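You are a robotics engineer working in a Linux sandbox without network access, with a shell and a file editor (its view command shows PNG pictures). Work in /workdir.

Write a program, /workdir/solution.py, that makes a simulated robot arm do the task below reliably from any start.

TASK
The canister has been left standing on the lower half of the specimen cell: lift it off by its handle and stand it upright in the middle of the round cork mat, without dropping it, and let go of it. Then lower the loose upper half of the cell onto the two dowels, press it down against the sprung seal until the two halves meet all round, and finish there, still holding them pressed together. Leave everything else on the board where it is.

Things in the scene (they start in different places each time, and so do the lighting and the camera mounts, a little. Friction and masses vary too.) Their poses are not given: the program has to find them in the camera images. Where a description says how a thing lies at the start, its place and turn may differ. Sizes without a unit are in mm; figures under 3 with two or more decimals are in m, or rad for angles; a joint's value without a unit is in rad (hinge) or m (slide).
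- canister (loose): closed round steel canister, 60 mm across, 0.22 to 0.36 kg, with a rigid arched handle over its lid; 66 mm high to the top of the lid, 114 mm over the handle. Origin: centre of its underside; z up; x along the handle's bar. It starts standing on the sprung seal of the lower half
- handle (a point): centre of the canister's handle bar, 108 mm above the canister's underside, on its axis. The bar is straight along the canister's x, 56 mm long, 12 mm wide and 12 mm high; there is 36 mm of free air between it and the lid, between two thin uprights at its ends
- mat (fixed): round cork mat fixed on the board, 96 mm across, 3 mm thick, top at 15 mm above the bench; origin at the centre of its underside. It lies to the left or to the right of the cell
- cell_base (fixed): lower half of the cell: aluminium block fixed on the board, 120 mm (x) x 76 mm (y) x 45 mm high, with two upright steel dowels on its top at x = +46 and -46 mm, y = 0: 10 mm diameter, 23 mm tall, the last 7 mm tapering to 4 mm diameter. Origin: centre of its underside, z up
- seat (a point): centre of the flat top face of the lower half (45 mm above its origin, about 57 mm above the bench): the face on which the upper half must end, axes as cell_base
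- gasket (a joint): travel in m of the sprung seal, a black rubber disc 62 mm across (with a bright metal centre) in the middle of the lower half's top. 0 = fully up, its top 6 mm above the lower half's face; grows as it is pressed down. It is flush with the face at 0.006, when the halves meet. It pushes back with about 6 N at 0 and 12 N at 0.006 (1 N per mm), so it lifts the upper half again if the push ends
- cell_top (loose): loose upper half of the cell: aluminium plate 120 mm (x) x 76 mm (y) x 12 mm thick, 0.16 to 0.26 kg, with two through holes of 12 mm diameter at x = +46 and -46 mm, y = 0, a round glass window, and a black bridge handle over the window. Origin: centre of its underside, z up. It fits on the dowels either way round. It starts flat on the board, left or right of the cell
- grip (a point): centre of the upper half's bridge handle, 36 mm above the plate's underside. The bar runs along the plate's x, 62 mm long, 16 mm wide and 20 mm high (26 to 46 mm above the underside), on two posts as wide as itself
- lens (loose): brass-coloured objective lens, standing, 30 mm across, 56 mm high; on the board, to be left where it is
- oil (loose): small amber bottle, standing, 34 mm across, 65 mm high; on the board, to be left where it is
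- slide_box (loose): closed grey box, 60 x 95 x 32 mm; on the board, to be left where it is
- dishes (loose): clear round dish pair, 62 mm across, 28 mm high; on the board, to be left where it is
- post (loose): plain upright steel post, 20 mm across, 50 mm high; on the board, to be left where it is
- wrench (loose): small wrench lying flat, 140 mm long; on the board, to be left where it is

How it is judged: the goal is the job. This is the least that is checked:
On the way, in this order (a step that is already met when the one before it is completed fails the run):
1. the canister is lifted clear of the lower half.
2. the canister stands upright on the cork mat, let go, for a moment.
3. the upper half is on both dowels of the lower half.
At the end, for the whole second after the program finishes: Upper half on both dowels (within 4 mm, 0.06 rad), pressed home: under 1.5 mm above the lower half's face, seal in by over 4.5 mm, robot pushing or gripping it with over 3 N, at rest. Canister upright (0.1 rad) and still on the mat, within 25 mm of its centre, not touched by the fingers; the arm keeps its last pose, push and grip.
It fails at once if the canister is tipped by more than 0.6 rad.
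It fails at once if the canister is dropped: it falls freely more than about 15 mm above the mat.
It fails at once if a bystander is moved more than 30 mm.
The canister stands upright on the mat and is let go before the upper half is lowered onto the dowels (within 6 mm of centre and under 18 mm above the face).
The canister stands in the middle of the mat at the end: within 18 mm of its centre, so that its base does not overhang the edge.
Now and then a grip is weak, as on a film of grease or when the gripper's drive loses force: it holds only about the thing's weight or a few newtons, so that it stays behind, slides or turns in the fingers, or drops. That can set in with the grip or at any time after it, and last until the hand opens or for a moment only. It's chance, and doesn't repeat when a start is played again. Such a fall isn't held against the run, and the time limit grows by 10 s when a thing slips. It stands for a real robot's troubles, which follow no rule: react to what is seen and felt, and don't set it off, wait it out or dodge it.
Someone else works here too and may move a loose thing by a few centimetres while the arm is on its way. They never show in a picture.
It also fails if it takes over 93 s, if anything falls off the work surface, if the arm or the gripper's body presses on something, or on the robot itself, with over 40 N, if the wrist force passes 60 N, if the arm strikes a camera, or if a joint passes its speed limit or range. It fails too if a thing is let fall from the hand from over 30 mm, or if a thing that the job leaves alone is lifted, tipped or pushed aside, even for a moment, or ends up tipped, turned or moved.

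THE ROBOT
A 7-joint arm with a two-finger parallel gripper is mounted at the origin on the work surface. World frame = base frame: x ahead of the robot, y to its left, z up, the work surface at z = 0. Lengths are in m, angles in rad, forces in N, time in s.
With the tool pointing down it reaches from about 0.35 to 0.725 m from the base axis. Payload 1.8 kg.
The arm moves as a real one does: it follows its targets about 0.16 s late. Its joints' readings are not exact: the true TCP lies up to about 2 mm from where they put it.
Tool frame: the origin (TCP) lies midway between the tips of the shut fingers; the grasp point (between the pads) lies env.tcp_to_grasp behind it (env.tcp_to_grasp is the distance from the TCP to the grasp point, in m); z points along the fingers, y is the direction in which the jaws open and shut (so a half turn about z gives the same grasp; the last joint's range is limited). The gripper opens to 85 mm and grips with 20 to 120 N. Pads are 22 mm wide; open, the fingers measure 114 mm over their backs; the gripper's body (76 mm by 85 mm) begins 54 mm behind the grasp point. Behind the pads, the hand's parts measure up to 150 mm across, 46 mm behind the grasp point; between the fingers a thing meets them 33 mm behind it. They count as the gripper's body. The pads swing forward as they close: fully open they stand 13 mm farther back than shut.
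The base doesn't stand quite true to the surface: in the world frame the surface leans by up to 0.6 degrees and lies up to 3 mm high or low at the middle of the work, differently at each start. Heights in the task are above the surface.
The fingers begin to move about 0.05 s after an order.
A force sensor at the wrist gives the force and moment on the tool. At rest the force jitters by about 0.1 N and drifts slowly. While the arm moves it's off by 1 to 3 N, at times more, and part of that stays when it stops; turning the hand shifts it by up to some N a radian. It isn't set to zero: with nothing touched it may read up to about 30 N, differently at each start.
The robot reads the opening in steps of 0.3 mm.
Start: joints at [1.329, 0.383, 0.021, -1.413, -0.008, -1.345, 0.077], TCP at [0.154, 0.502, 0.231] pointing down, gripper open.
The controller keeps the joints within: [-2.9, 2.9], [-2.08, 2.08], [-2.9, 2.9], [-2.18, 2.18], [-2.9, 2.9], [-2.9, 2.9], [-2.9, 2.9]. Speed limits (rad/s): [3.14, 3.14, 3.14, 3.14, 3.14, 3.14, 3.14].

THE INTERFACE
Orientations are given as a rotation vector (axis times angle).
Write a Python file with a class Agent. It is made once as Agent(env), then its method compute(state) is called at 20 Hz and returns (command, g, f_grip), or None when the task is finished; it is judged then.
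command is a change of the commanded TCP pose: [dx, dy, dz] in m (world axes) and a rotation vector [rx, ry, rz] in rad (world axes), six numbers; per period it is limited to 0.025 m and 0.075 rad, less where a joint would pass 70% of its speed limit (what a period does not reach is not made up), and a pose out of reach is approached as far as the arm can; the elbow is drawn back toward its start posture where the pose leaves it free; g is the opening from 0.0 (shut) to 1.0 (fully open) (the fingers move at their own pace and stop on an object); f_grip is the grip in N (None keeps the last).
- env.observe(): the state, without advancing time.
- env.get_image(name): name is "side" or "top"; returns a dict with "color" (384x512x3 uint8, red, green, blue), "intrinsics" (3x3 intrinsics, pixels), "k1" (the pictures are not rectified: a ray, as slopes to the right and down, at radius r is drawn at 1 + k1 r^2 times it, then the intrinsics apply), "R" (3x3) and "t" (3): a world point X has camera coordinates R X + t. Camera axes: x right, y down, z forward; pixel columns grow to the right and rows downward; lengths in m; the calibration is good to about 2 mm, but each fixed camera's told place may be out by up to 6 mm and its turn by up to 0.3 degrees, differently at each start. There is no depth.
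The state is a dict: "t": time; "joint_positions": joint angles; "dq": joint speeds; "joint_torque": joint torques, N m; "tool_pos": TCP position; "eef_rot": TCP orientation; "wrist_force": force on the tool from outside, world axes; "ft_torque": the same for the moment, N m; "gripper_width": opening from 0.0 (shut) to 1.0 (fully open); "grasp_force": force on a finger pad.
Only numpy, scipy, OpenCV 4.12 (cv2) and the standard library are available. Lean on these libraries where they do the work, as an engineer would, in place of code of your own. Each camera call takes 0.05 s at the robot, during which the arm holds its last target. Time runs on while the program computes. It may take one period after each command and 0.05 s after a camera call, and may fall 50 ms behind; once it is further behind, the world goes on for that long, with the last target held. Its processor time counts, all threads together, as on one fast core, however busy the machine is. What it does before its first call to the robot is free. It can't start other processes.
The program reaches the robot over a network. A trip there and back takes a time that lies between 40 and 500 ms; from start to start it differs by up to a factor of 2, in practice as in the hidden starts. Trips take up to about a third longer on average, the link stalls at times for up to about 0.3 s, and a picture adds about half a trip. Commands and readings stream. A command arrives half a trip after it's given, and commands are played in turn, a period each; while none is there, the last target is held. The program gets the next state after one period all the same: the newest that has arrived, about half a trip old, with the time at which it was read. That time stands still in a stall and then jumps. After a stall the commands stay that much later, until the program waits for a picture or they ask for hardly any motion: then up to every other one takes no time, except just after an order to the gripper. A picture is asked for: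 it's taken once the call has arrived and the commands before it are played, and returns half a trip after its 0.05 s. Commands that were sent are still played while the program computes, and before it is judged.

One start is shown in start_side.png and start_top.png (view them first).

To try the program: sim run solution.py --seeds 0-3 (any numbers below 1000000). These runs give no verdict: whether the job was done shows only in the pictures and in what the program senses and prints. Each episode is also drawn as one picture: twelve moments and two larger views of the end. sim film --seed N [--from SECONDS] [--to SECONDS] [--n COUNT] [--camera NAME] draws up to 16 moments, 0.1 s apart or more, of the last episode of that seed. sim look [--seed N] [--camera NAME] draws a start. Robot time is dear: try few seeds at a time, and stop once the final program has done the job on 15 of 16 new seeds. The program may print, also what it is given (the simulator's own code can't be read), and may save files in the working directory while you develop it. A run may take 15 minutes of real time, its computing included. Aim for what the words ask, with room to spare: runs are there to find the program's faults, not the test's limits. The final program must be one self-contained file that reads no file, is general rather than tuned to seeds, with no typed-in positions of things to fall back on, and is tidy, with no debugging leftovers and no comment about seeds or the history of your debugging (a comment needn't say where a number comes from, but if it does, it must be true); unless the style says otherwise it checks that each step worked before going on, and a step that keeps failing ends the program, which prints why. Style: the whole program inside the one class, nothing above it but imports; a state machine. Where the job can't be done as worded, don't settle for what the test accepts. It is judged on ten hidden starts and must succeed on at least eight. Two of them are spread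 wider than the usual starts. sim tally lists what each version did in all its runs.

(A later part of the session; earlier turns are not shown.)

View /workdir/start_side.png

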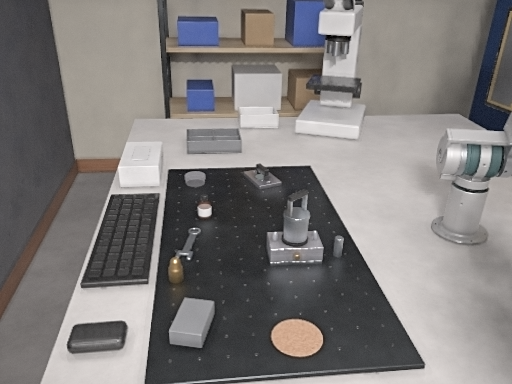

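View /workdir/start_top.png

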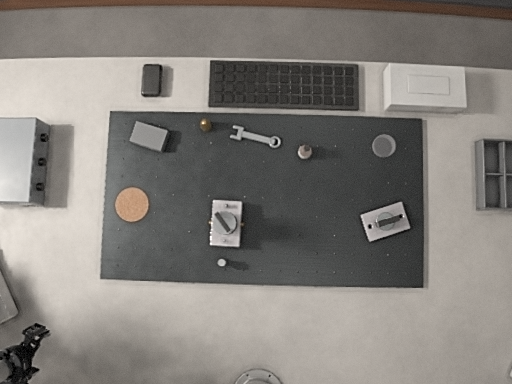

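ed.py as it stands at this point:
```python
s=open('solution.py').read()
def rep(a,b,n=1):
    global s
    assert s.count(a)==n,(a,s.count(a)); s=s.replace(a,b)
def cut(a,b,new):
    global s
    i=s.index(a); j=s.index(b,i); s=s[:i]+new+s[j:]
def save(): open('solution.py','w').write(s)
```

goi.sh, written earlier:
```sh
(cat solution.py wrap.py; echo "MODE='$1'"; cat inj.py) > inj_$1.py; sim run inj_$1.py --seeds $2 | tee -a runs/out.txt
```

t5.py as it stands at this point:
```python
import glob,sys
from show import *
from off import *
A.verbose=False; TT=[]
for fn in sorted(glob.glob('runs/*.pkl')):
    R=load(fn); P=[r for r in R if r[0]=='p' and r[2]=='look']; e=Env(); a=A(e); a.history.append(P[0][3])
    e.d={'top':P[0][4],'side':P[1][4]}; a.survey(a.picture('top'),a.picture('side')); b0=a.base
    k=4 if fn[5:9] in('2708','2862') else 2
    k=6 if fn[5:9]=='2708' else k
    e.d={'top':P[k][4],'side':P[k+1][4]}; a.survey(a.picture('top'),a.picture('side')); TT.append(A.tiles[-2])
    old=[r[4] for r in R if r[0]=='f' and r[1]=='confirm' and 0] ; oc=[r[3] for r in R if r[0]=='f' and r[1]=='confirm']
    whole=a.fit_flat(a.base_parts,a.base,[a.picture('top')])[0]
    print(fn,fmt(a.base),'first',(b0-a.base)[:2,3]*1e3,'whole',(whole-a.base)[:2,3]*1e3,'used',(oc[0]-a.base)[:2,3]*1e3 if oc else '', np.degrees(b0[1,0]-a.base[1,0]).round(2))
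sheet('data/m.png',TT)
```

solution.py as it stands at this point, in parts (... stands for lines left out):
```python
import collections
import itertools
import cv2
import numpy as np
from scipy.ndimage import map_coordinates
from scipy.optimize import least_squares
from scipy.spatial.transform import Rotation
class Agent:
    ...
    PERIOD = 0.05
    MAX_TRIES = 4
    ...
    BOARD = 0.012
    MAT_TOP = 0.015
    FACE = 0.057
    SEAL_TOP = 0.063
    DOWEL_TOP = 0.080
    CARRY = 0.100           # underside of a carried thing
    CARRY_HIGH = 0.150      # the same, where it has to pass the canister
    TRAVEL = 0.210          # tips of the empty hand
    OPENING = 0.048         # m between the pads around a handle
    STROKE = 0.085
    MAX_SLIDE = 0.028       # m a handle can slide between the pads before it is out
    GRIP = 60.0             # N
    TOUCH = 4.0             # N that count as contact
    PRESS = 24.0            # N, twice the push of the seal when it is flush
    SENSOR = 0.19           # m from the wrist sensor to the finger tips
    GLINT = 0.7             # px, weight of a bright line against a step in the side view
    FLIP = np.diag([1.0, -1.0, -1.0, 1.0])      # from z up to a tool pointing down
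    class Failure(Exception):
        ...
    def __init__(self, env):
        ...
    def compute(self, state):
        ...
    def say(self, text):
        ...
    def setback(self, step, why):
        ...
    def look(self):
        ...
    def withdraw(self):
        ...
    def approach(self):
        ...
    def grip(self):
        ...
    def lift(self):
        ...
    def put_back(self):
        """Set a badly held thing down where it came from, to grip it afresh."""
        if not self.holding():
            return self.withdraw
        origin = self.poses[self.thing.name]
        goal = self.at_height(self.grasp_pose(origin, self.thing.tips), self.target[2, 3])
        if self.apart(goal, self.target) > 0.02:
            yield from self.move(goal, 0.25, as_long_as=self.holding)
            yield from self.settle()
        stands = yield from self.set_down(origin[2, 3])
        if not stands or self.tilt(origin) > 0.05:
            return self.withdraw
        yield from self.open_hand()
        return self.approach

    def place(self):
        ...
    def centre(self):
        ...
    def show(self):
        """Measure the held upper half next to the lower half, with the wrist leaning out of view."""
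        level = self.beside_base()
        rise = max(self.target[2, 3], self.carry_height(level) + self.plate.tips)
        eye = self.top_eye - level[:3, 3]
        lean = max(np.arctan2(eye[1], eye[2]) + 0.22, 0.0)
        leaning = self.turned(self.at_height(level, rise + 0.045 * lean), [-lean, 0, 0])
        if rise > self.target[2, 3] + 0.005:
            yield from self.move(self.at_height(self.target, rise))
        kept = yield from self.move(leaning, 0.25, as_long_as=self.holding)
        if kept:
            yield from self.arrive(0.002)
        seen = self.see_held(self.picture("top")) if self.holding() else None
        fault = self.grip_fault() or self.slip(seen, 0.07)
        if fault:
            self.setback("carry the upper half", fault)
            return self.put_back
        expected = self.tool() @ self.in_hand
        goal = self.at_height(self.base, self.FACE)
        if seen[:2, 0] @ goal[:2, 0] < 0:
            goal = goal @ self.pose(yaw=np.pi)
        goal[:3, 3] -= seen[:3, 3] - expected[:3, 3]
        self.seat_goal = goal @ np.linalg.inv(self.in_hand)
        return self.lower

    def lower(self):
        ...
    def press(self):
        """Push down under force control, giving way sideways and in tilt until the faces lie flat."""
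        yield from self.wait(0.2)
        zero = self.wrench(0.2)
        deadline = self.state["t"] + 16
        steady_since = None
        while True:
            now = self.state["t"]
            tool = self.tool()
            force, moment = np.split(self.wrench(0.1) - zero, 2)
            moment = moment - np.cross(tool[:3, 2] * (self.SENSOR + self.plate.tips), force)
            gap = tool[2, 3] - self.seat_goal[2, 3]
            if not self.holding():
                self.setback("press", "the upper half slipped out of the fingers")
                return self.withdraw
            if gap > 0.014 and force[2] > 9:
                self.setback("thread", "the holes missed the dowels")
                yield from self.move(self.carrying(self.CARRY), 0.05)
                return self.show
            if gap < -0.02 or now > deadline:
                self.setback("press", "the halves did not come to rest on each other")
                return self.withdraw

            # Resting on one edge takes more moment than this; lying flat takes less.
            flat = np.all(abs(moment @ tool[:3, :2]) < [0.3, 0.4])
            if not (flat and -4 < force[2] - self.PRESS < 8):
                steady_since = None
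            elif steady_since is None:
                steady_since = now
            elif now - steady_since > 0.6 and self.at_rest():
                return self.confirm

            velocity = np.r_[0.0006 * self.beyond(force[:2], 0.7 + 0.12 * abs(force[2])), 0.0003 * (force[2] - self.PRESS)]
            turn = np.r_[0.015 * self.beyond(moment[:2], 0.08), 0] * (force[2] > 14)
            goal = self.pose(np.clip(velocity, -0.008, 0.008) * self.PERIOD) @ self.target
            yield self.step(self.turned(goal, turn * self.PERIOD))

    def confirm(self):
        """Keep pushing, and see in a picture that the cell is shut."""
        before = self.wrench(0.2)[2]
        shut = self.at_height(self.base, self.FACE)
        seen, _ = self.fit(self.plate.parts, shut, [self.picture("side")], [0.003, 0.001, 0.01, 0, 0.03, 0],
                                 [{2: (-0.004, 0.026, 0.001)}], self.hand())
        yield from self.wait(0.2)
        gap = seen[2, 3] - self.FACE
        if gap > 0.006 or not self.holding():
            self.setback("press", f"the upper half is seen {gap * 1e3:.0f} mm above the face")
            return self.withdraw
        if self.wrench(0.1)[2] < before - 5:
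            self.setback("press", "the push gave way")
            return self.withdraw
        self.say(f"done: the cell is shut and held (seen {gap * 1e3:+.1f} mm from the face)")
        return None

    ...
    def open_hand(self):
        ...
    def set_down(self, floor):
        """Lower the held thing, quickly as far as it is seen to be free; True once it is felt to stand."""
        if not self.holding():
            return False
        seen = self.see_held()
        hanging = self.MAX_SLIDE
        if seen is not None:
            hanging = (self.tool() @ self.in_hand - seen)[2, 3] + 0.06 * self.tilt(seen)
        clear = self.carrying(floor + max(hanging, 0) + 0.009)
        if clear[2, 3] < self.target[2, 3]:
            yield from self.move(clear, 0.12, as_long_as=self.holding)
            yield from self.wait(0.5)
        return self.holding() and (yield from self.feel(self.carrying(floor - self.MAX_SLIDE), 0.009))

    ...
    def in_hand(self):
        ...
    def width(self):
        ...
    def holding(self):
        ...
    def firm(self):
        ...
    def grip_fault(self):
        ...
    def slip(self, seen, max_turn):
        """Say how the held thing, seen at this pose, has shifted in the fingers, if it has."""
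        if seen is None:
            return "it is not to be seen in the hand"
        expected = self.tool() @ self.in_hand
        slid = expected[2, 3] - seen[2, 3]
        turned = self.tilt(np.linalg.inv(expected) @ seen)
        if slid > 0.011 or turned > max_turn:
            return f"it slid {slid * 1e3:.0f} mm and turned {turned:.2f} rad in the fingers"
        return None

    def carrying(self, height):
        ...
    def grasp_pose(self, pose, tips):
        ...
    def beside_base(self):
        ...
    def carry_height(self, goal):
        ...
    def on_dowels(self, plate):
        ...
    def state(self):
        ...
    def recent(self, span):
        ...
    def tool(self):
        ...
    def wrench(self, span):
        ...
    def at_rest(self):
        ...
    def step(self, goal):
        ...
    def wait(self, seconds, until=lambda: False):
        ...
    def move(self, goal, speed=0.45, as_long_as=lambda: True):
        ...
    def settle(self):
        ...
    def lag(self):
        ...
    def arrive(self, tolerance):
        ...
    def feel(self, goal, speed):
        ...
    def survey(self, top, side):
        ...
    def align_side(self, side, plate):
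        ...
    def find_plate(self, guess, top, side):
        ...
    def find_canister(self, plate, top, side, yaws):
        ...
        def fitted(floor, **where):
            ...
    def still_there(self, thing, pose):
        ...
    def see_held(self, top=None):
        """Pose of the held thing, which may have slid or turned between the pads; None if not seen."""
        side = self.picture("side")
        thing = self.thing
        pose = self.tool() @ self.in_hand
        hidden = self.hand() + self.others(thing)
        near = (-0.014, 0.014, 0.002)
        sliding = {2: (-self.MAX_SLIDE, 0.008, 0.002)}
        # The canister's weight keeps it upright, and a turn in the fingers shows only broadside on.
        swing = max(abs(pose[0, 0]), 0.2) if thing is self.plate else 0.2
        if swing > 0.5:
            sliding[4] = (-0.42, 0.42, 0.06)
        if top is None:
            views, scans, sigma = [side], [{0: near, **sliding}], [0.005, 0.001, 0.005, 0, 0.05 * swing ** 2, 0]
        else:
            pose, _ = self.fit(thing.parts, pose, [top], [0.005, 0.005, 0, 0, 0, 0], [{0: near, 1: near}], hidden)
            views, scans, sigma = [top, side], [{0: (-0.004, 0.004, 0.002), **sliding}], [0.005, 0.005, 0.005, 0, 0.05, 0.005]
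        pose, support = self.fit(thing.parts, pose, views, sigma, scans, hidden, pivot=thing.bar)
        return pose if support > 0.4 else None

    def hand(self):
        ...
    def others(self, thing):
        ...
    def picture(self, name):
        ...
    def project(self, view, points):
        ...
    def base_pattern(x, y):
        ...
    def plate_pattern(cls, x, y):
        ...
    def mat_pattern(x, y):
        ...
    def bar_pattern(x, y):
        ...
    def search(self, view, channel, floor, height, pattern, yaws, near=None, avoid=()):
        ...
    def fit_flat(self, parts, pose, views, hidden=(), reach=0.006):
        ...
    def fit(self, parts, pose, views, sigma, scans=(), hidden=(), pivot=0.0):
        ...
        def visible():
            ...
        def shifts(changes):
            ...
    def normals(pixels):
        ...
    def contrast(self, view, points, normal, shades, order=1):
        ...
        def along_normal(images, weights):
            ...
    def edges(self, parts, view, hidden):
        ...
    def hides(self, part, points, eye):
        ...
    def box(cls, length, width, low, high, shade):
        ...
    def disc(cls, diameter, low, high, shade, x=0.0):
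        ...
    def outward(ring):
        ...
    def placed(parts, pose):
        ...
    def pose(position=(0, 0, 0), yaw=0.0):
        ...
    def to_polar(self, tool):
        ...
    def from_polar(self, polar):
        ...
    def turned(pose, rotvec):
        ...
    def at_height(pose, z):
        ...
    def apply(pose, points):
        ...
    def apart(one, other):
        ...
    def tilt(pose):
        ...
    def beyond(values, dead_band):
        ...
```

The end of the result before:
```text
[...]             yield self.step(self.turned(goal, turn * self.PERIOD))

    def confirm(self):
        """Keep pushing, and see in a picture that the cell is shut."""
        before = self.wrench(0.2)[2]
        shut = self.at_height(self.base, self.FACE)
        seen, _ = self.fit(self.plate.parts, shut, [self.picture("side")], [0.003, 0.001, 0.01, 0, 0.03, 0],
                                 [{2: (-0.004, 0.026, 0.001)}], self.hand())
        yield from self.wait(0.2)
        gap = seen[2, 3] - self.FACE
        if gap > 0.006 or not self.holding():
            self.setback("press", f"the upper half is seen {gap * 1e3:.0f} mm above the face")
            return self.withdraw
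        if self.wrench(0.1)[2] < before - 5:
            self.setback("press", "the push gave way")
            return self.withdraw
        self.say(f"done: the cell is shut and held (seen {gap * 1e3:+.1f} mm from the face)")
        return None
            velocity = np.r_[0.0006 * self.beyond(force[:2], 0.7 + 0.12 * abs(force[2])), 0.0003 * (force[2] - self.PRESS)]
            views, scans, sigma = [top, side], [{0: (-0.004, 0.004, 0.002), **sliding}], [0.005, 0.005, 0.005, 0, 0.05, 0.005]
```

```bash
cd /workdir; python3 - <<'E'
from ed import *
cut('''        """Lower the held thing, quickly''','''        if clear[2, 3] <''','''        """Lower the held thing, by feel from where it might touch; True once it is felt to stand."""
        if not self.holding():
            return False
        seen = self.see_held() if self.firm() else None
        slid = self.MAX_SLIDE if self.slip(seen, 0.15) else (self.tool() @ self.in_hand - seen)[2, 3]
        clear = self.carrying(floor + max(slid, 0) + 0.009)
''')
rep("if self.apart(goal, self.target) > 0.02:","if self.apart(goal, self.target) > 0.02 or self.tilt(goal.T @ self.target) > 0.05:")
rep("self.tilt(goal.T @ self.target)","self.tilt(np.linalg.inv(goal) @ self.target)")
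rep('''            velocity = np.r_[0.0006 * self.beyond(force[:2], 0.7 + 0.12 * abs(force[2])), 0.0003 * (force[2] - self.PRESS)]
''','''            friction = 0.7 + 0.12 * abs(force[2])
            velocity = np.r_[0.0006 * self.beyond(force[:2], friction), 0.0003 * (force[2] - self.PRESS)]
''')
rep("                                 [{2: (-0.004, 0.026","                           [{2: (-0.004, 0.026")
cut("        if top is None:\n","        return pose if support > 0.4 else None",'''        if top is None:
            views, sigma = [side], [0.005, 0.001, 0.005, 0, 0.05 * swing ** 2, 0]
            scan = {0: near, **sliding}
        else:
            pose, _ = self.fit(thing.parts, pose, [top], [0.005, 0.005, 0, 0, 0, 0], [{0: near, 1: near}], hidden)
            views, sigma = [top, side], [0.005, 0.005, 0.005, 0, 0.05, 0.005]
            scan = {0: (-0.004, 0.004, 0.002), **sliding}
        pose, support = self.fit(thing.parts, pose, views, sigma, [scan], hidden, pivot=thing.bar)
''')
rep('''        expected = self.tool() @ self.in_hand
        goal = self.at_height(self.base, self.FACE)''','''        # Both halves are seen with the same camera error, which drops out of their difference.
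        expected = self.tool() @ self.in_hand
        goal = self.at_height(self.base, self.FACE)''')
save()
E
sed -n '330,620p' solution.py; awk 'length>120' solution.py; sh goi.sh shallow 26
```

```text
            return self.withdraw
        self.say(f"done: the cell is shut and held (seen {gap * 1e3:+.1f} mm from the face)")
        return None

    # ---------------------------------------------------------------- handling

    def open_hand(self):
        self.opening = self.OPENING
        yield from self.wait(1.5, until=lambda: self.width() > self.OPENING - 0.004)

    def set_down(self, floor):
        """Lower the held thing, by feel from where it might touch; True once it is felt to stand."""
        if not self.holding():
            return False
        seen = self.see_held() if self.firm() else None
        slid = self.MAX_SLIDE if self.slip(seen, 0.15) else (self.tool() @ self.in_hand - seen)[2, 3]
        clear = self.carrying(floor + max(slid, 0) + 0.009)
        if clear[2, 3] < self.target[2, 3]:
            yield from self.move(clear, 0.12, as_long_as=self.holding)
            yield from self.wait(0.5)
        return self.holding() and (yield from self.feel(self.carrying(floor - self.MAX_SLIDE), 0.009))

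    @property
    def in_hand(self):
        """Pose of the held thing in the tool frame, if it has not slipped."""
        return self.FLIP @ self.pose([0, 0, -self.thing.tips])

    def width(self):
        return self.state["gripper_width"] * self.STROKE

    def holding(self):
        return -0.005 < self.width() - self.thing.bar_width < 0.004

    def firm(self):
        return self.state["grasp_force"] > 0.5 * self.GRIP

    def grip_fault(self):
        if not self.holding():
            return "it slipped out of the fingers"
        return None if self.firm() else "the grip is weak"

    def slip(self, seen, max_turn):
        """Say how the held thing, seen at this pose, has shifted in the fingers, if it has."""
        if seen is None:
            return "it is not to be seen in the hand"
        expected = self.tool() @ self.in_hand
        slid = expected[2, 3] - seen[2, 3]
        turned = self.tilt(np.linalg.inv(expected) @ seen)
        if slid > 0.011 or turned > max_turn:
            return f"it slid {slid * 1e3:.0f} mm and turned {turned:.2f} rad in the fingers"
        return None

    def carrying(self, height):
        """The present tool pose, raised so that the held thing's underside is at this height."""
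        return self.at_height(self.target, height + self.thing.tips)

    def grasp_pose(self, pose, tips):
        """Tool pose across a handle, the way round that keeps the last joint near its middle."""
        tool = pose @ self.pose([0, 0, tips]) @ self.FLIP
        return tool if tool[:2, 0] @ tool[:2, 3] >= 0 else tool @ self.pose(yaw=np.pi)

    def beside_base(self):
        """Tool pose next to the lower half and turned like it, on the side away from the mat."""
        across = self.base[:3, 1] * -np.sign(self.base[:2, 1] @ (self.mat - self.base)[:2, 3])
        pose = self.pose(0.13 * across) @ self.base
        pose[:2, 3] *= np.clip(1, *np.array([0.42, 0.68]) / np.linalg.norm(pose[:2, 3]))
        return self.grasp_pose(pose, 0)

    def carry_height(self, goal):
        way = np.linspace(self.target[:2, 3], goal[:2, 3], 20)
        nearest = np.linalg.norm(way - self.poses[self.canister.name][:2, 3], axis=1).min()
        return self.CARRY if nearest > 0.135 else self.CARRY_HIGH

    def on_dowels(self, plate):
        relative = np.linalg.inv(self.base) @ plate
        return (np.linalg.norm(relative[:2, 3]) < 0.006 and abs(relative[1, 0]) < 0.06
                and plate[2, 3] < self.DOWEL_TOP - 0.008)

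    # ------------------------------------------------------------------ motion

    @property
    def state(self):
        return self.history[-1]

    def recent(self, span):
        return [s for s in self.history if s["t"] >= self.state["t"] - span]

    def tool(self):
        pose = self.pose(self.state["tool_pos"])
        pose[:3, :3] = Rotation.from_rotvec(self.state["eef_rot"]).as_matrix()
        return pose

    def wrench(self, span):
        return np.mean([np.r_[s["wrist_force"], s["ft_torque"]] for s in self.recent(span)], axis=0)

    def at_rest(self):
        places = [s["tool_pos"] for s in self.recent(0.3)]
        return len(places) > 2 and np.ptp(places, axis=0).max() < 0.0005

    def step(self, goal):
        """The command that takes the target to this pose."""
        turn = Rotation.from_matrix(goal[:3, :3] @ self.target[:3, :3].T).as_rotvec()
        command = np.r_[goal[:3, 3] - self.target[:3, 3], turn]
        self.target = goal.copy()
        return command

    def wait(self, seconds, until=lambda: False):
        for _ in range(round(seconds / self.PERIOD)):
            yield np.zeros(6)
            if until():
                return

    def move(self, goal, speed=0.45, as_long_as=lambda: True):
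        """Move smoothly, on an arc round the robot's base; False if the condition cut the move short."""
        start, end = self.to_polar(self.target), self.to_polar(goal)
        change = end - start
        length = np.linalg.norm(change[:3] * [1, max(start[0], end[0]), 1])
        turn = abs(change[1]) + np.linalg.norm(change[3:])
        cruise = np.ones(int(max(length / speed, turn / 1.3) / self.PERIOD) + 1)
        ramp = np.hanning(int(min(0.75, np.sqrt(5 * length) + 0.5 * turn) / self.PERIOD) + 3)[1:-1]
        progress = np.convolve(cruise, ramp).cumsum()
        for share in progress / progress[-1]:
            yield self.step(self.from_polar(start + share * change))
            if not as_long_as():
                return False
        return True

    def settle(self):
        yield from self.wait(0.5)
        yield from self.wait(1.5, until=lambda: self.at_rest() and self.lag() < 0.012)

    def lag(self):
        return np.linalg.norm(self.state["tool_pos"] - self.target[:3, 3])

    def arrive(self, tolerance):
        """Come to rest, and make up for what the controller's own target differs from ours."""
        goal = self.target
        for _ in range(3):
            yield from self.settle()
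            tool = self.tool()
            turn = Rotation.from_matrix(goal[:3, :3].T @ tool[:3, :3]).magnitude()
            if self.lag() < tolerance and turn < 5 * tolerance:
                return
            self.target = tool
            yield from self.move(goal)

    def feel(self, goal, speed):
        """Creep down to a pose. On contact, take the push off again and return True."""
        start, zero = self.target, self.wrench(0.15)[2]
        count = int(np.linalg.norm((goal - start)[:3, 3]) / speed / self.PERIOD) + 1
        for index in range(1, count + 8):
            yield self.step(self.pose((goal - start)[:3, 3] * min(index / count, 1)) @ start)
            if self.wrench(0.06)[2] - zero > self.TOUCH:
                yield self.step(self.at_height(self.target, self.state["tool_pos"][2] + 0.001))
                yield from self.wait(0.4)
                return True
        return False

    # -------------------------------------------------------------- perception

    def survey(self, top, side):
        """Locate the things on the board; returns the name of one that was not found."""
        yaws = np.radians(np.arange(-90, 90, 7.5))
        plate = self.search(top, "grey", self.BOARD, 0.012, self.plate_pattern, yaws)
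        if self.base is None:
            base = self.search(top, "grey", self.BOARD, 0.045, self.base_pattern, yaws, avoid=[plate])
            mat = self.search(top, "warmth", self.BOARD, 0.003, self.mat_pattern, [0.0])
            mat, support = self.fit_flat(self.mat_parts, mat, [top])
            if support < 0.5:
                return "mat"
            hidden = self.placed(self.canister.parts, self.at_height(base, self.SEAL_TOP))
            base, support = self.fit_flat(self.base_parts[:1], base, [top], hidden)
            if support < 0.4:
                return "lower half"
            self.base, self.mat = base, mat
            side = self.align_side(side, self.fit_flat(self.plate.parts, plate, [top])[0])
        plate = self.find_plate(plate, top, side)
        if plate is None:
            return self.plate.name
        canister = self.find_canister(plate, top, side, yaws)
        if canister is None:
            return self.canister.name
        self.poses = {self.plate.name: plate, self.canister.name: canister}
        if min(self.apart(plate, self.base), self.apart(canister, self.base)) > 0.08:
            # With the seal uncovered, its black ring is the best mark of the centre.
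            base, _ = self.fit_flat(self.base_parts, self.base, [top])
            base, support = self.fit(self.base_parts[1:2], base, [top], [0.003, 0.003, 0, 0, 0, 0])
            if support > 0.7:
                self.base = base
        return None

    def align_side(self, side, plate):
        """Correct the side camera's pose so that it agrees with the top camera."""
        scene = (self.placed(self.base_parts, self.base) + self.placed(self.mat_parts, self.mat)
                 + self.placed(self.plate.parts, plate)
                 + self.placed(self.canister.parts[:2], self.at_height(self.base, self.SEAL_TOP)))
        centre = self.pose(self.base[:3, 3])
        reach = (-0.024, 0.024, 0.002)
        seen, _ = self.fit(self.placed(scene, np.linalg.inv(centre)), centre, [side],
                           [0.004, 0.004, 0.004, 0.004, 0.001, 0.004], [{0: reach, 2: reach}])
        self.side_fix = seen @ np.linalg.inv(centre)
        return dict(side, frame=side["frame"] @ self.side_fix)

    def find_plate(self, guess, top, side):
        """The upper half lies on the board, unless it has fallen on or against the lower half."""
        pose, support = self.fit_flat(self.plate.parts, guess, [top])
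        if support > 0.75 and self.apart(pose, self.base) > 0.074:
            return pose
        # (sideways, height, roll): on the dowels, tipped on top, and leaning on a long side.
        lies = [(0, 0.069, 0), (0.022, 0.070, 0.45), (0.060, 0.038, 0.72), (0.050, 0.043, 0.9)]
        starts = [self.at_height(guess, 0.02)]
        for across, height, roll in lies + [(-y, z, -roll) for y, z, roll in lies[1:]]:
            start = self.at_height(self.base @ self.pose([0, across, 0]), height)
            starts.append(self.turned(start, -roll * self.base[:3, 0]))
        fits = [self.fit(self.plate.parts, start, [top, side], [0.01] * 3 + [0.1] * 3, [
            {0: (-0.028, 0.028, 0.004), 1: (-0.02, 0.02, 0.004), 2: (-0.008, 0.008, 0.004), 5: (-0.2, 0.2, 0.1)},
            {2: (-0.006, 0.006, 0.003), 3: (-0.2, 0.2, 0.05), 4: (-0.3, 0.3, 0.05)},
            {axis: (-0.006, 0.006, 0.002) for axis in range(3)}]) for start in starts]
        pose, support = max(fits, key=lambda fit: fit[1] + 0.05 * self.on_dowels(fit[0]))
        if support < 0.57:
            return None
        return self.at_height(self.base, self.SEAL_TOP) if self.on_dowels(pose) else pose

    def find_canister(self, plate, top, side, yaws):
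        """The canister stands on the seal, on the mat or, if it has fallen, on the board."""
        def fitted(floor, **where):
            guess = self.search(top, "grey", floor, 0.112, self.bar_pattern, yaws, **where)
            return self.fit_flat(self.canister.parts, guess, [top, side], reach=0.024)

        fits = [fitted(self.SEAL_TOP, near=self.base), fitted(self.MAT_TOP, near=self.mat)]
        avoid = [plate, self.base]
        while max(support for _, support in fits) < 0.55 and len(fits) < 5:
            pose, support = fitted(self.BOARD, avoid=avoid)
            avoid.append(pose)
            fits.append((pose, support if support > 0.52 else 0.0))
        pose, support = max(fits, key=lambda fit: fit[1])
        return pose if support > 0.42 else None

    def still_there(self, thing, pose):
        """False if the side camera finds the thing clearly better somewhere else nearby."""
        side = self.picture("side")
        others = self.hand() + self.others(thing)
        here, support = self.fit_flat(thing.parts, pose, [side], others, reach=0.006)
        wide = (-0.051, 0.051, 0.003)
        best, best_support = self.fit(thing.parts, here, [side], [0.004, 0.004, 0, 0, 0, 0.05],
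                                      [{0: wide, 1: wide, 5: (-0.24, 0.24, 0.12)}], others)
        if best_support < support + 0.05:
            best = here
        # This camera looks along y, and is that much less sure of it.
        return np.linalg.norm((best - pose)[:2, 3] / [0.008, 0.012]) < 1

    def see_held(self, top=None):
        """Pose of the held thing, which may have slid or turned between the pads; None if not seen."""
        side = self.picture("side")
        thing = self.thing
        pose = self.tool() @ self.in_hand
        hidden = self.hand() + self.others(thing)
        near = (-0.014, 0.014, 0.002)
        sliding = {2: (-self.MAX_SLIDE, 0.008, 0.002)}
        # The canister's weight keeps it upright, and a turn in the fingers shows only broadside on.
        swing = max(abs(pose[0, 0]), 0.2) if thing is self.plate else 0.2
        if swing > 0.5:
            sliding[4] = (-0.42, 0.42, 0.06)
        if top is None:
            views, sigma = [side], [0.005, 0.001, 0.005, 0, 0.05 * swing ** 2, 0]
            scan = {0: near, **sliding}
        else:
            pose, _ = self.fit(thing.parts, pose, [top], [0.005, 0.005, 0, 0, 0, 0], [{0: near, 1: near}], hidden)
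            views, sigma = [top, side], [0.005, 0.005, 0.005, 0, 0.05, 0.005]
            scan = {0: (-0.004, 0.004, 0.002), **sliding}
        pose, support = self.fit(thing.parts, pose, views, sigma, [scan], hidden, pivot=thing.bar)
        return pose if support > 0.4 else None

    def hand(self):
        return self.placed(self.hand_parts, self.tool())

    def others(self, thing):
        """Parts of the cell and the canister that may hide this thing."""
        parts = self.placed(self.base_parts, self.base)
        if thing is self.plate:
            parts += self.placed(self.canister.parts, self.poses[self.canister.name])
        return parts

    def picture(self, name):
        view = dict(self.env.get_image(name), from_above=name == "top")
        frame = self.pose(view["t"])
        frame[:3, :3] = view["R"]
        colour = view["color"].astype(np.float32)
        view.update(frame=frame if view["from_above"] else frame @ self.side_fix,
                    grey=colour.mean(axis=2), warmth=colour[..., 0] - colour[..., 2])
        smooth = cv2.GaussianBlur(view["grey"], (0, 0), 0.6)
seed 26: ran (69.43 s, 1.36 s of it while the program computed)
  peaks (forces smoothed over 0.04 s; joint_speed as a share of its limit): {'wrist_N': 26.09, 'joint_speed': 0.37}
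  printed:
    log runs/3513816879.pkl
      0.0 s  > approach
     10.2 s  INJECT shallow
     10.2 s  > grip
     12.1 s  > lift
     13.8 s  lift the canister: it slid 17 mm and turned 0.00 rad in the fingers
     13.8 s  > put_back
     18.3 s  > approach
     23.7 s  > grip
     24.8 s  > lift
     26.6 s  > place
     34.5 s  > centre
     38.0 s  > withdraw
     42.3 s  > look
     42.4 s  the canister stands on the mat, 4.6 mm from its centre
     42.4 s  > approach
     50.8 s  > grip
     51.9 s  > lift
     54.2 s  > show
     57.2 s  > lower
     60.8 s  > press
     67.4 s  > confirm
     67.9 s  done: the cell is shut and held (seen +0.1 mm from the face)
    END tool-goal [ 0.7 -0.6  0.1] rot [-0.26 -0.09  0.13] base [0.469 0.04 ]
seed 26 drawn, picture: /workdir/pics/film_24_26.png
1 run
```

```bash
cd /workdir; sim run solution.py --seeds 100-107 | tee runs/final.txt
```

```text
seed 100: ran (57.18 s, 1.32 s of it while the program computed)
  peaks (forces smoothed over 0.04 s; joint_speed as a share of its limit): {'wrist_N': 29.16, 'joint_speed': 0.38}
  printed:
     28.3 s  the canister stands on the mat, 3.3 mm from its centre
     55.6 s  done: the cell is shut and held (seen +0.2 mm from the face)
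seed 101: ran (58.2 s, 1.32 s of it while the program computed)
  peaks (forces smoothed over 0.04 s; joint_speed as a share of its limit): {'wrist_N': 22.88, 'joint_speed': 0.4}
  printed:
     26.5 s  the canister stands on the mat, 2.6 mm from its centre
     56.7 s  done: the cell is shut and held (seen +0.8 mm from the face)
seed 102: ran (51.88 s, 1.32 s of it while the program computed)
  peaks (forces smoothed over 0.04 s; joint_speed as a share of its limit): {'wrist_N': 28.7, 'joint_speed': 0.26}; upsets: ['cell_top was moved 26 mm at 2.7 s']
  printed:
     25.9 s  the canister stands on the mat, 3.0 mm from its centre
     50.4 s  done: the cell is shut and held (seen +0.4 mm from the face)
seed 103: ran (63.98 s, 1.83 s of it while the program computed)
  peaks (forces smoothed over 0.04 s; joint_speed as a share of its limit): {'wrist_N': 24.74, 'joint_speed': 0.3}; upsets: ['cell_top was moved 18 mm at 29.5 s']
  printed:
     26.9 s  the canister stands on the mat, 6.3 mm from its centre
     31.9 s  meet the upper half: it has been moved
     35.7 s  the canister stands on the mat, 6.1 mm from its centre
     62.4 s  done: the cell is shut and held (seen +0.1 mm from the face)
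seed 104: ran (53.28 s, 1.27 s of it while the program computed)
  peaks (forces smoothed over 0.04 s; joint_speed as a share of its limit): {'wrist_N': 22.44, 'joint_speed': 0.36}
  printed:
     25.8 s  the canister stands on the mat, 3.1 mm from its centre
     51.8 s  done: the cell is shut and held (seen -1.0 mm from the face)
seed 105: ran (67.28 s, 1.77 s of it while the program computed)
  peaks (forces smoothed over 0.04 s; joint_speed as a share of its limit): {'wrist_N': 24.89, 'joint_speed': 0.35}; upsets: ['cell_top was moved 29 mm at 30.2 s']
  printed:
     27.2 s  the canister stands on the mat, 6.9 mm from its centre
     32.9 s  meet the upper half: it has been moved
     37.0 s  the canister stands on the mat, 6.7 mm from its centre
     65.7 s  done: the cell is shut and held (seen -0.3 mm from the face)
seed 106: ran (55.29 s, 1.24 s of it while the program computed)
  peaks (forces smoothed over 0.04 s; joint_speed as a share of its limit): {'wrist_N': 33.98, 'joint_speed': 0.4}
  printed:
     25.0 s  the canister stands on the mat, 2.9 mm from its centre
     53.8 s  done: the cell is shut and held (seen -1.3 mm from the face)
seed 107: ran (53.33 s, 1.89 s of it while the program computed)
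  peaks (forces smoothed over 0.04 s; joint_speed as a share of its limit): {'wrist_N': 22.78, 'joint_speed': 0.31}
  printed:
     26.1 s  the canister stands on the mat, 4.5 mm from its centre
     51.9 s  done: the cell is shut and held (seen +0.4 mm from the face)
seed 100 drawn, picture: /workdir/pics/film_32_100.png
seed 101 drawn, picture: /workdir/pics/film_32_101.png
seed 102 drawn, picture: /workdir/pics/film_32_102.png
seed 103 drawn, picture: /workdir/pics/film_32_103.png
seed 104 drawn, picture: /workdir/pics/film_32_104.png
seed 105 drawn, picture: /workdir/pics/film_32_105.png
seed 106 drawn, picture: /workdir/pics/film_32_106.png
seed 107 drawn, picture: /workdir/pics/film_32_107.png
8 run
```

```bash
cd /workdir; sim run solution.py --seeds 108-115 | tee -a runs/final.txt; python3 - <<'E'
import cv2,glob,numpy as np
T=[]
for s in range(100,116):
    im=cv2.imread(sorted(glob.glob(f'pics/film_*_{s}.png'))[-1]); t=cv2.resize(im[675+150:675+420,600+100:600+480],None,fx=1.3,fy=1.3,interpolation=cv2.INTER_CUBIC); cv2.putText(t,str(s),(4,20),0,.7,(0,0,255),2); T.append(t)
cv2.imwrite('data/m.png',np.vstack([np.hstack(T[i:i+4]) for i in range(0,16,4)]))
E
sim tally | tail -5
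```

View /workdir/data/m.png

```text
seed 108: ran (57.73 s, 1.27 s of it while the program computed)
  peaks (forces smoothed over 0.04 s; joint_speed as a share of its limit): {'wrist_N': 26.28, 'joint_speed': 0.29}; upsets: ['cell_top was moved 27 mm at 3.1 s']
  printed:
     27.0 s  the canister stands on the mat, 3.2 mm from its centre
     56.2 s  done: the cell is shut and held (seen +0.2 mm from the face)
seed 109: ran (56.53 s, 1.32 s of it while the program computed)
  peaks (forces smoothed over 0.04 s; joint_speed as a share of its limit): {'wrist_N': 28.39, 'joint_speed': 0.32}
  printed:
     29.6 s  the canister stands on the mat, 4.1 mm from its centre
     55.1 s  done: the cell is shut and held (seen +0.3 mm from the face)
seed 110: ran (57.93 s, 2.0 s of it while the program computed)
  peaks (forces smoothed over 0.04 s; joint_speed as a share of its limit): {'wrist_N': 26.61, 'joint_speed': 0.24}
  printed:
     29.4 s  the canister stands on the mat, 2.5 mm from its centre
     56.4 s  done: the cell is shut and held (seen +0.5 mm from the face)
seed 111: ran (53.95 s, 1.3 s of it while the program computed)
  peaks (forces smoothed over 0.04 s; joint_speed as a share of its limit): {'wrist_N': 28.83, 'joint_speed': 0.26}
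  printed:
     25.6 s  the canister stands on the mat, 3.2 mm from its centre
     52.4 s  done: the cell is shut and held (seen +0.3 mm from the face)
seed 112: ran (50.68 s, 1.29 s of it while the program computed)
  peaks (forces smoothed over 0.04 s; joint_speed as a share of its limit): {'wrist_N': 29.13, 'joint_speed': 0.27}
  printed:
     24.8 s  the canister stands on the mat, 3.9 mm from its centre
     49.2 s  done: the cell is shut and held (seen -0.4 mm from the face)
seed 113: ran (51.13 s, 1.32 s of it while the program computed)
  peaks (forces smoothed over 0.04 s; joint_speed as a share of its limit): {'wrist_N': 28.02, 'joint_speed': 0.28}
  printed:
     25.4 s  the canister stands on the mat, 3.1 mm from its centre
     49.7 s  done: the cell is shut and held (seen -0.7 mm from the face)
seed 114: ran (51.13 s, 1.27 s of it while the program computed)
  peaks (forces smoothed over 0.04 s; joint_speed as a share of its limit): {'wrist_N': 28.88, 'joint_speed': 0.32}
  printed:
     24.9 s  the canister stands on the mat, 4.7 mm from its centre
     49.7 s  done: the cell is shut and held (seen +0.0 mm from the face)
seed 115: ran (55.98 s, 1.32 s of it while the program computed)
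  peaks (forces smoothed over 0.04 s; joint_speed as a share of its limit): {'wrist_N': 23.26, 'joint_speed': 0.32}
  printed:
     25.4 s  the canister stands on the mat, 1.4 mm from its centre
     54.5 s  done: the cell is shut and held (seen +0.2 mm from the face)
seed 108 drawn, picture: /workdir/pics/film_40_108.png
seed 109 drawn, picture: /workdir/pics/film_40_109.png
seed 110 drawn, picture: /workdir/pics/film_40_110.png
seed 111 drawn, picture: /workdir/pics/film_40_111.png
seed 112 drawn, picture: /workdir/pics/film_40_112.png
seed 113 drawn, picture: /workdir/pics/film_40_113.png
seed 114 drawn, picture: /workdir/pics/film_40_114.png
seed 115 drawn, picture: /workdir/pics/film_40_115.png
8 run
version 11, inj_shallow.py: 1 runs, on seeds 24; peak wrist force 31 N, highest fall 0 mm, largest shift of a thing to be left alone 0 mm
version 12, inj_miss.py: 1 runs, on seeds 25; peak wrist force 25 N, highest fall 0 mm, largest shift of a thing to be left alone 0 mm
version 13, inj_tips.py: 1 runs, on seeds 21; peak wrist force 23 N, highest fall 1 mm, largest shift of a thing to be left alone 0 mm
version 14, inj_shallow.py: 1 runs, on seeds 26; peak wrist force 26 N, highest fall 0 mm, largest shift of a thing to be left alone 0 mm
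version 15, solution.py as it stands: 16 runs, on seeds 100-115; peak wrist force 34 N, highest fall 0 mm, largest shift of a thing to be left alone 0 mm
```

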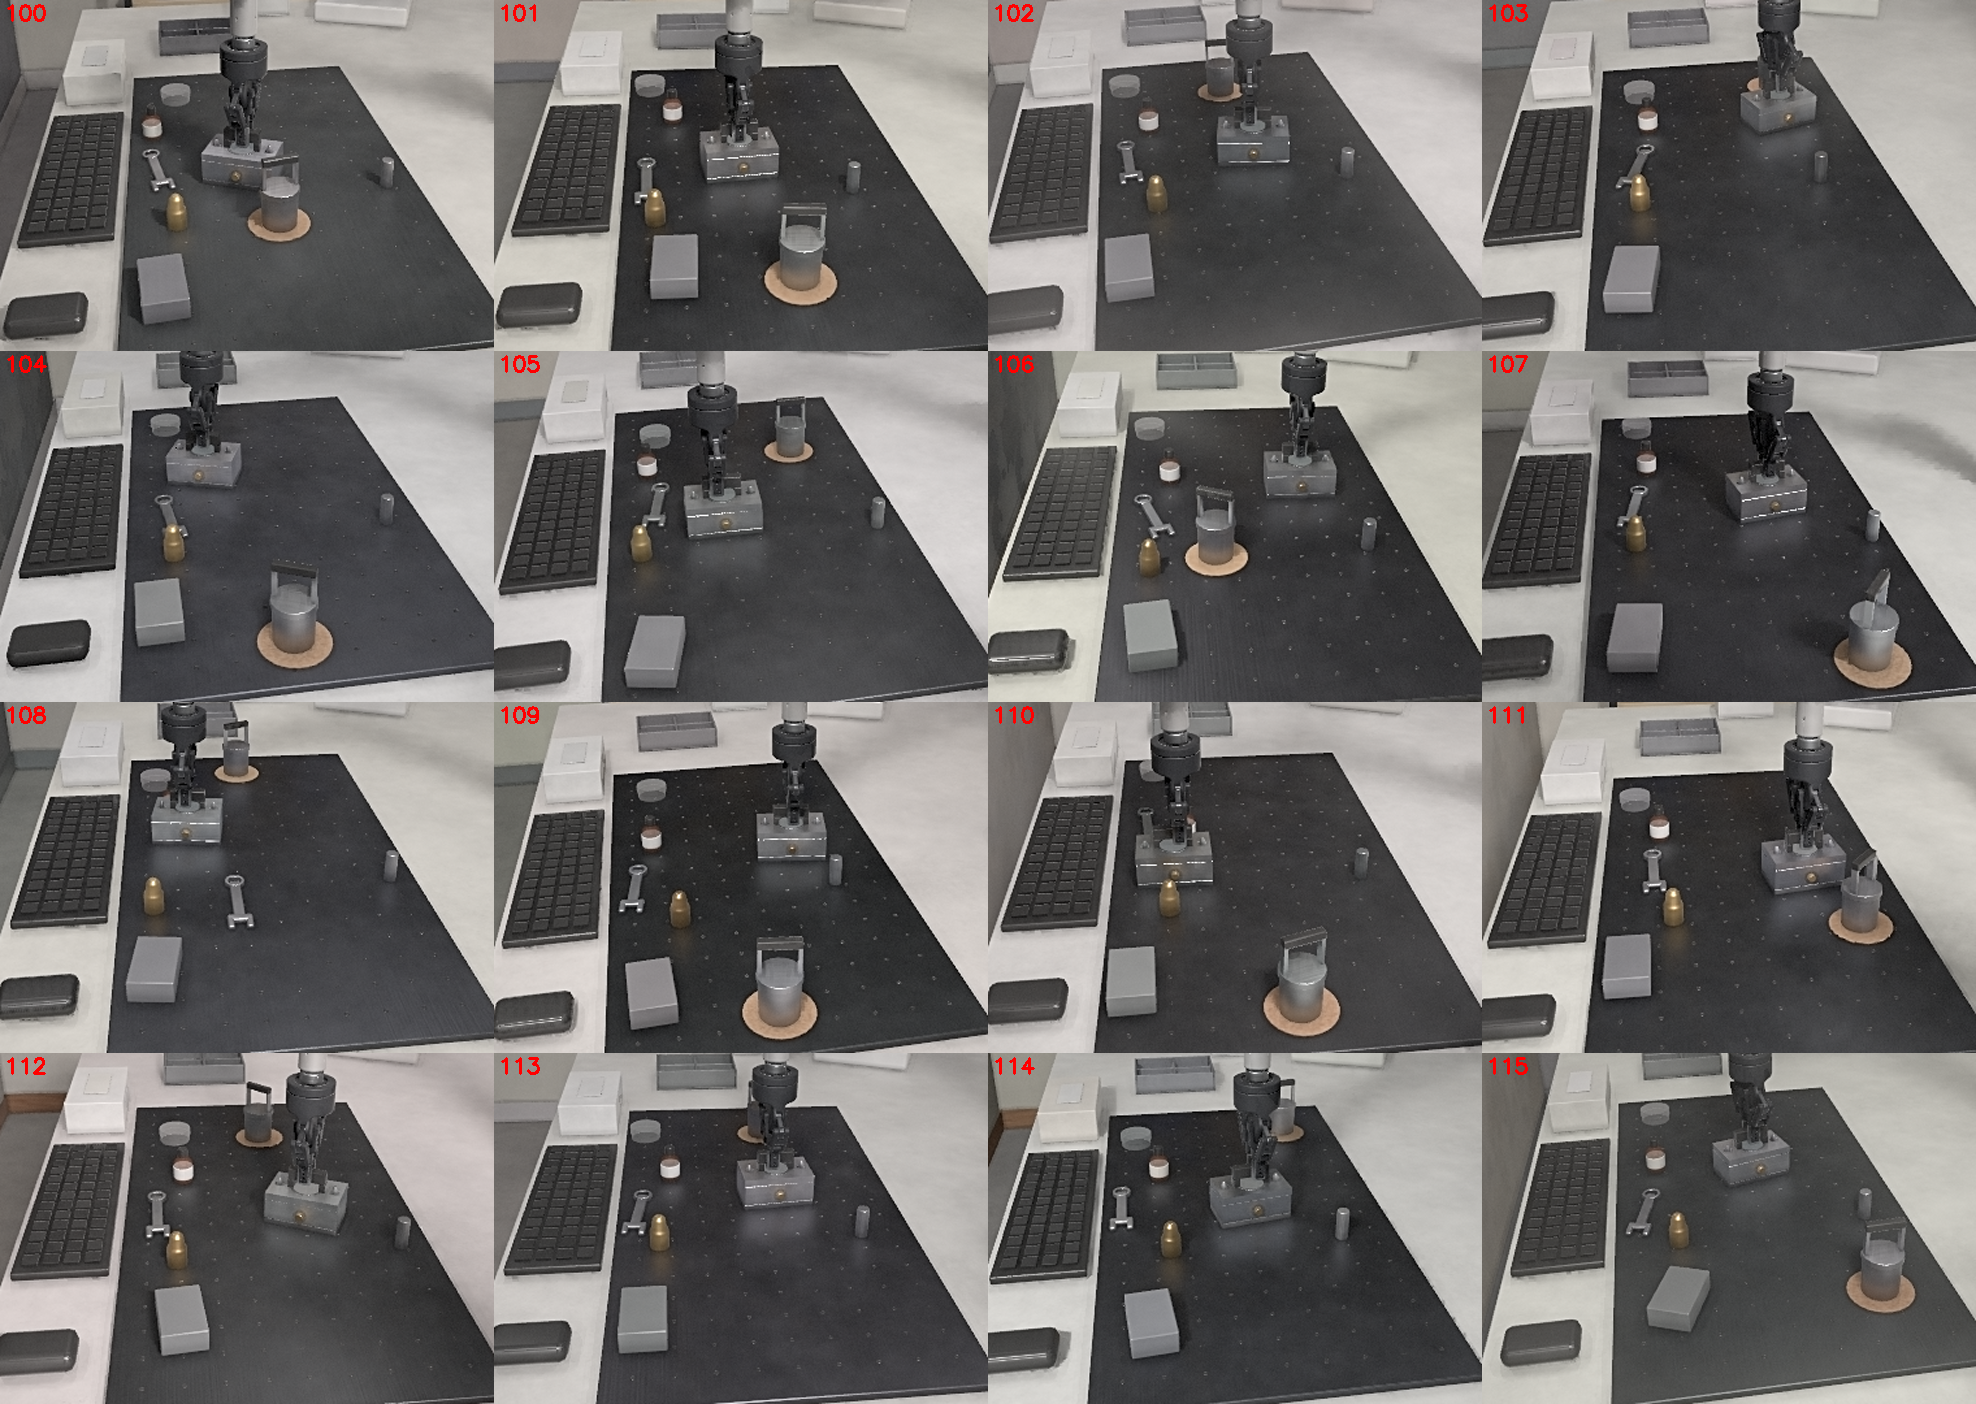

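```bash
cd /workdir; sim tally; grep -nE "seed|pickle|open\(|debug" solution.py
```

```text
versions 1-3: 4 runs
version 4, dev.py: 2 runs, on seeds 0-1; peak wrist force 29 N, highest fall 0 mm, largest shift of a thing to be left alone 0 mm
version 5, dev.py: 6 runs, on seeds 2-7; peak wrist force 31 N, highest fall 0 mm, largest shift of a thing to be left alone 0 mm
version 6, dev.py: 4 runs, on seeds 10,13-15; peak wrist force 29 N, highest fall 0 mm, largest shift of a thing to be left alone 0 mm
version 7, inj_dowels.py: 1 runs, on seeds 20; peak wrist force 34 N, highest fall 13 mm, largest shift of a thing to be left alone 0 mm
version 8, inj_tips.py: 1 runs, on seeds 21; peak wrist force 13 N, highest fall 3 mm, largest shift of a thing to be left alone 0 mm
version 9, inj_board.py: 1 runs, on seeds 22; peak wrist force 26 N, highest fall 4 mm, largest shift of a thing to be left alone 0 mm
version 10, inj_bar.py: 1 runs, on seeds 23; peak wrist force 31 N, highest fall 0 mm, largest shift of a thing to be left alone 0 mm
version 11, inj_shallow.py: 1 runs, on seeds 24; peak wrist force 31 N, highest fall 0 mm, largest shift of a thing to be left alone 0 mm
version 12, inj_miss.py: 1 runs, on seeds 25; peak wrist force 25 N, highest fall 0 mm, largest shift of a thing to be left alone 0 mm
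version 13, inj_tips.py: 1 runs, on seeds 21; peak wrist force 23 N, highest fall 1 mm, largest shift of a thing to be left alone 0 mm
version 14, inj_shallow.py: 1 runs, on seeds 26; peak wrist force 26 N, highest fall 0 mm, largest shift of a thing to be left alone 0 mm
version 15, solution.py as it stands: 16 runs, on seeds 100-115; peak wrist force 34 N, highest fall 0 mm, largest shift of a thing to be left alone 0 mm
```

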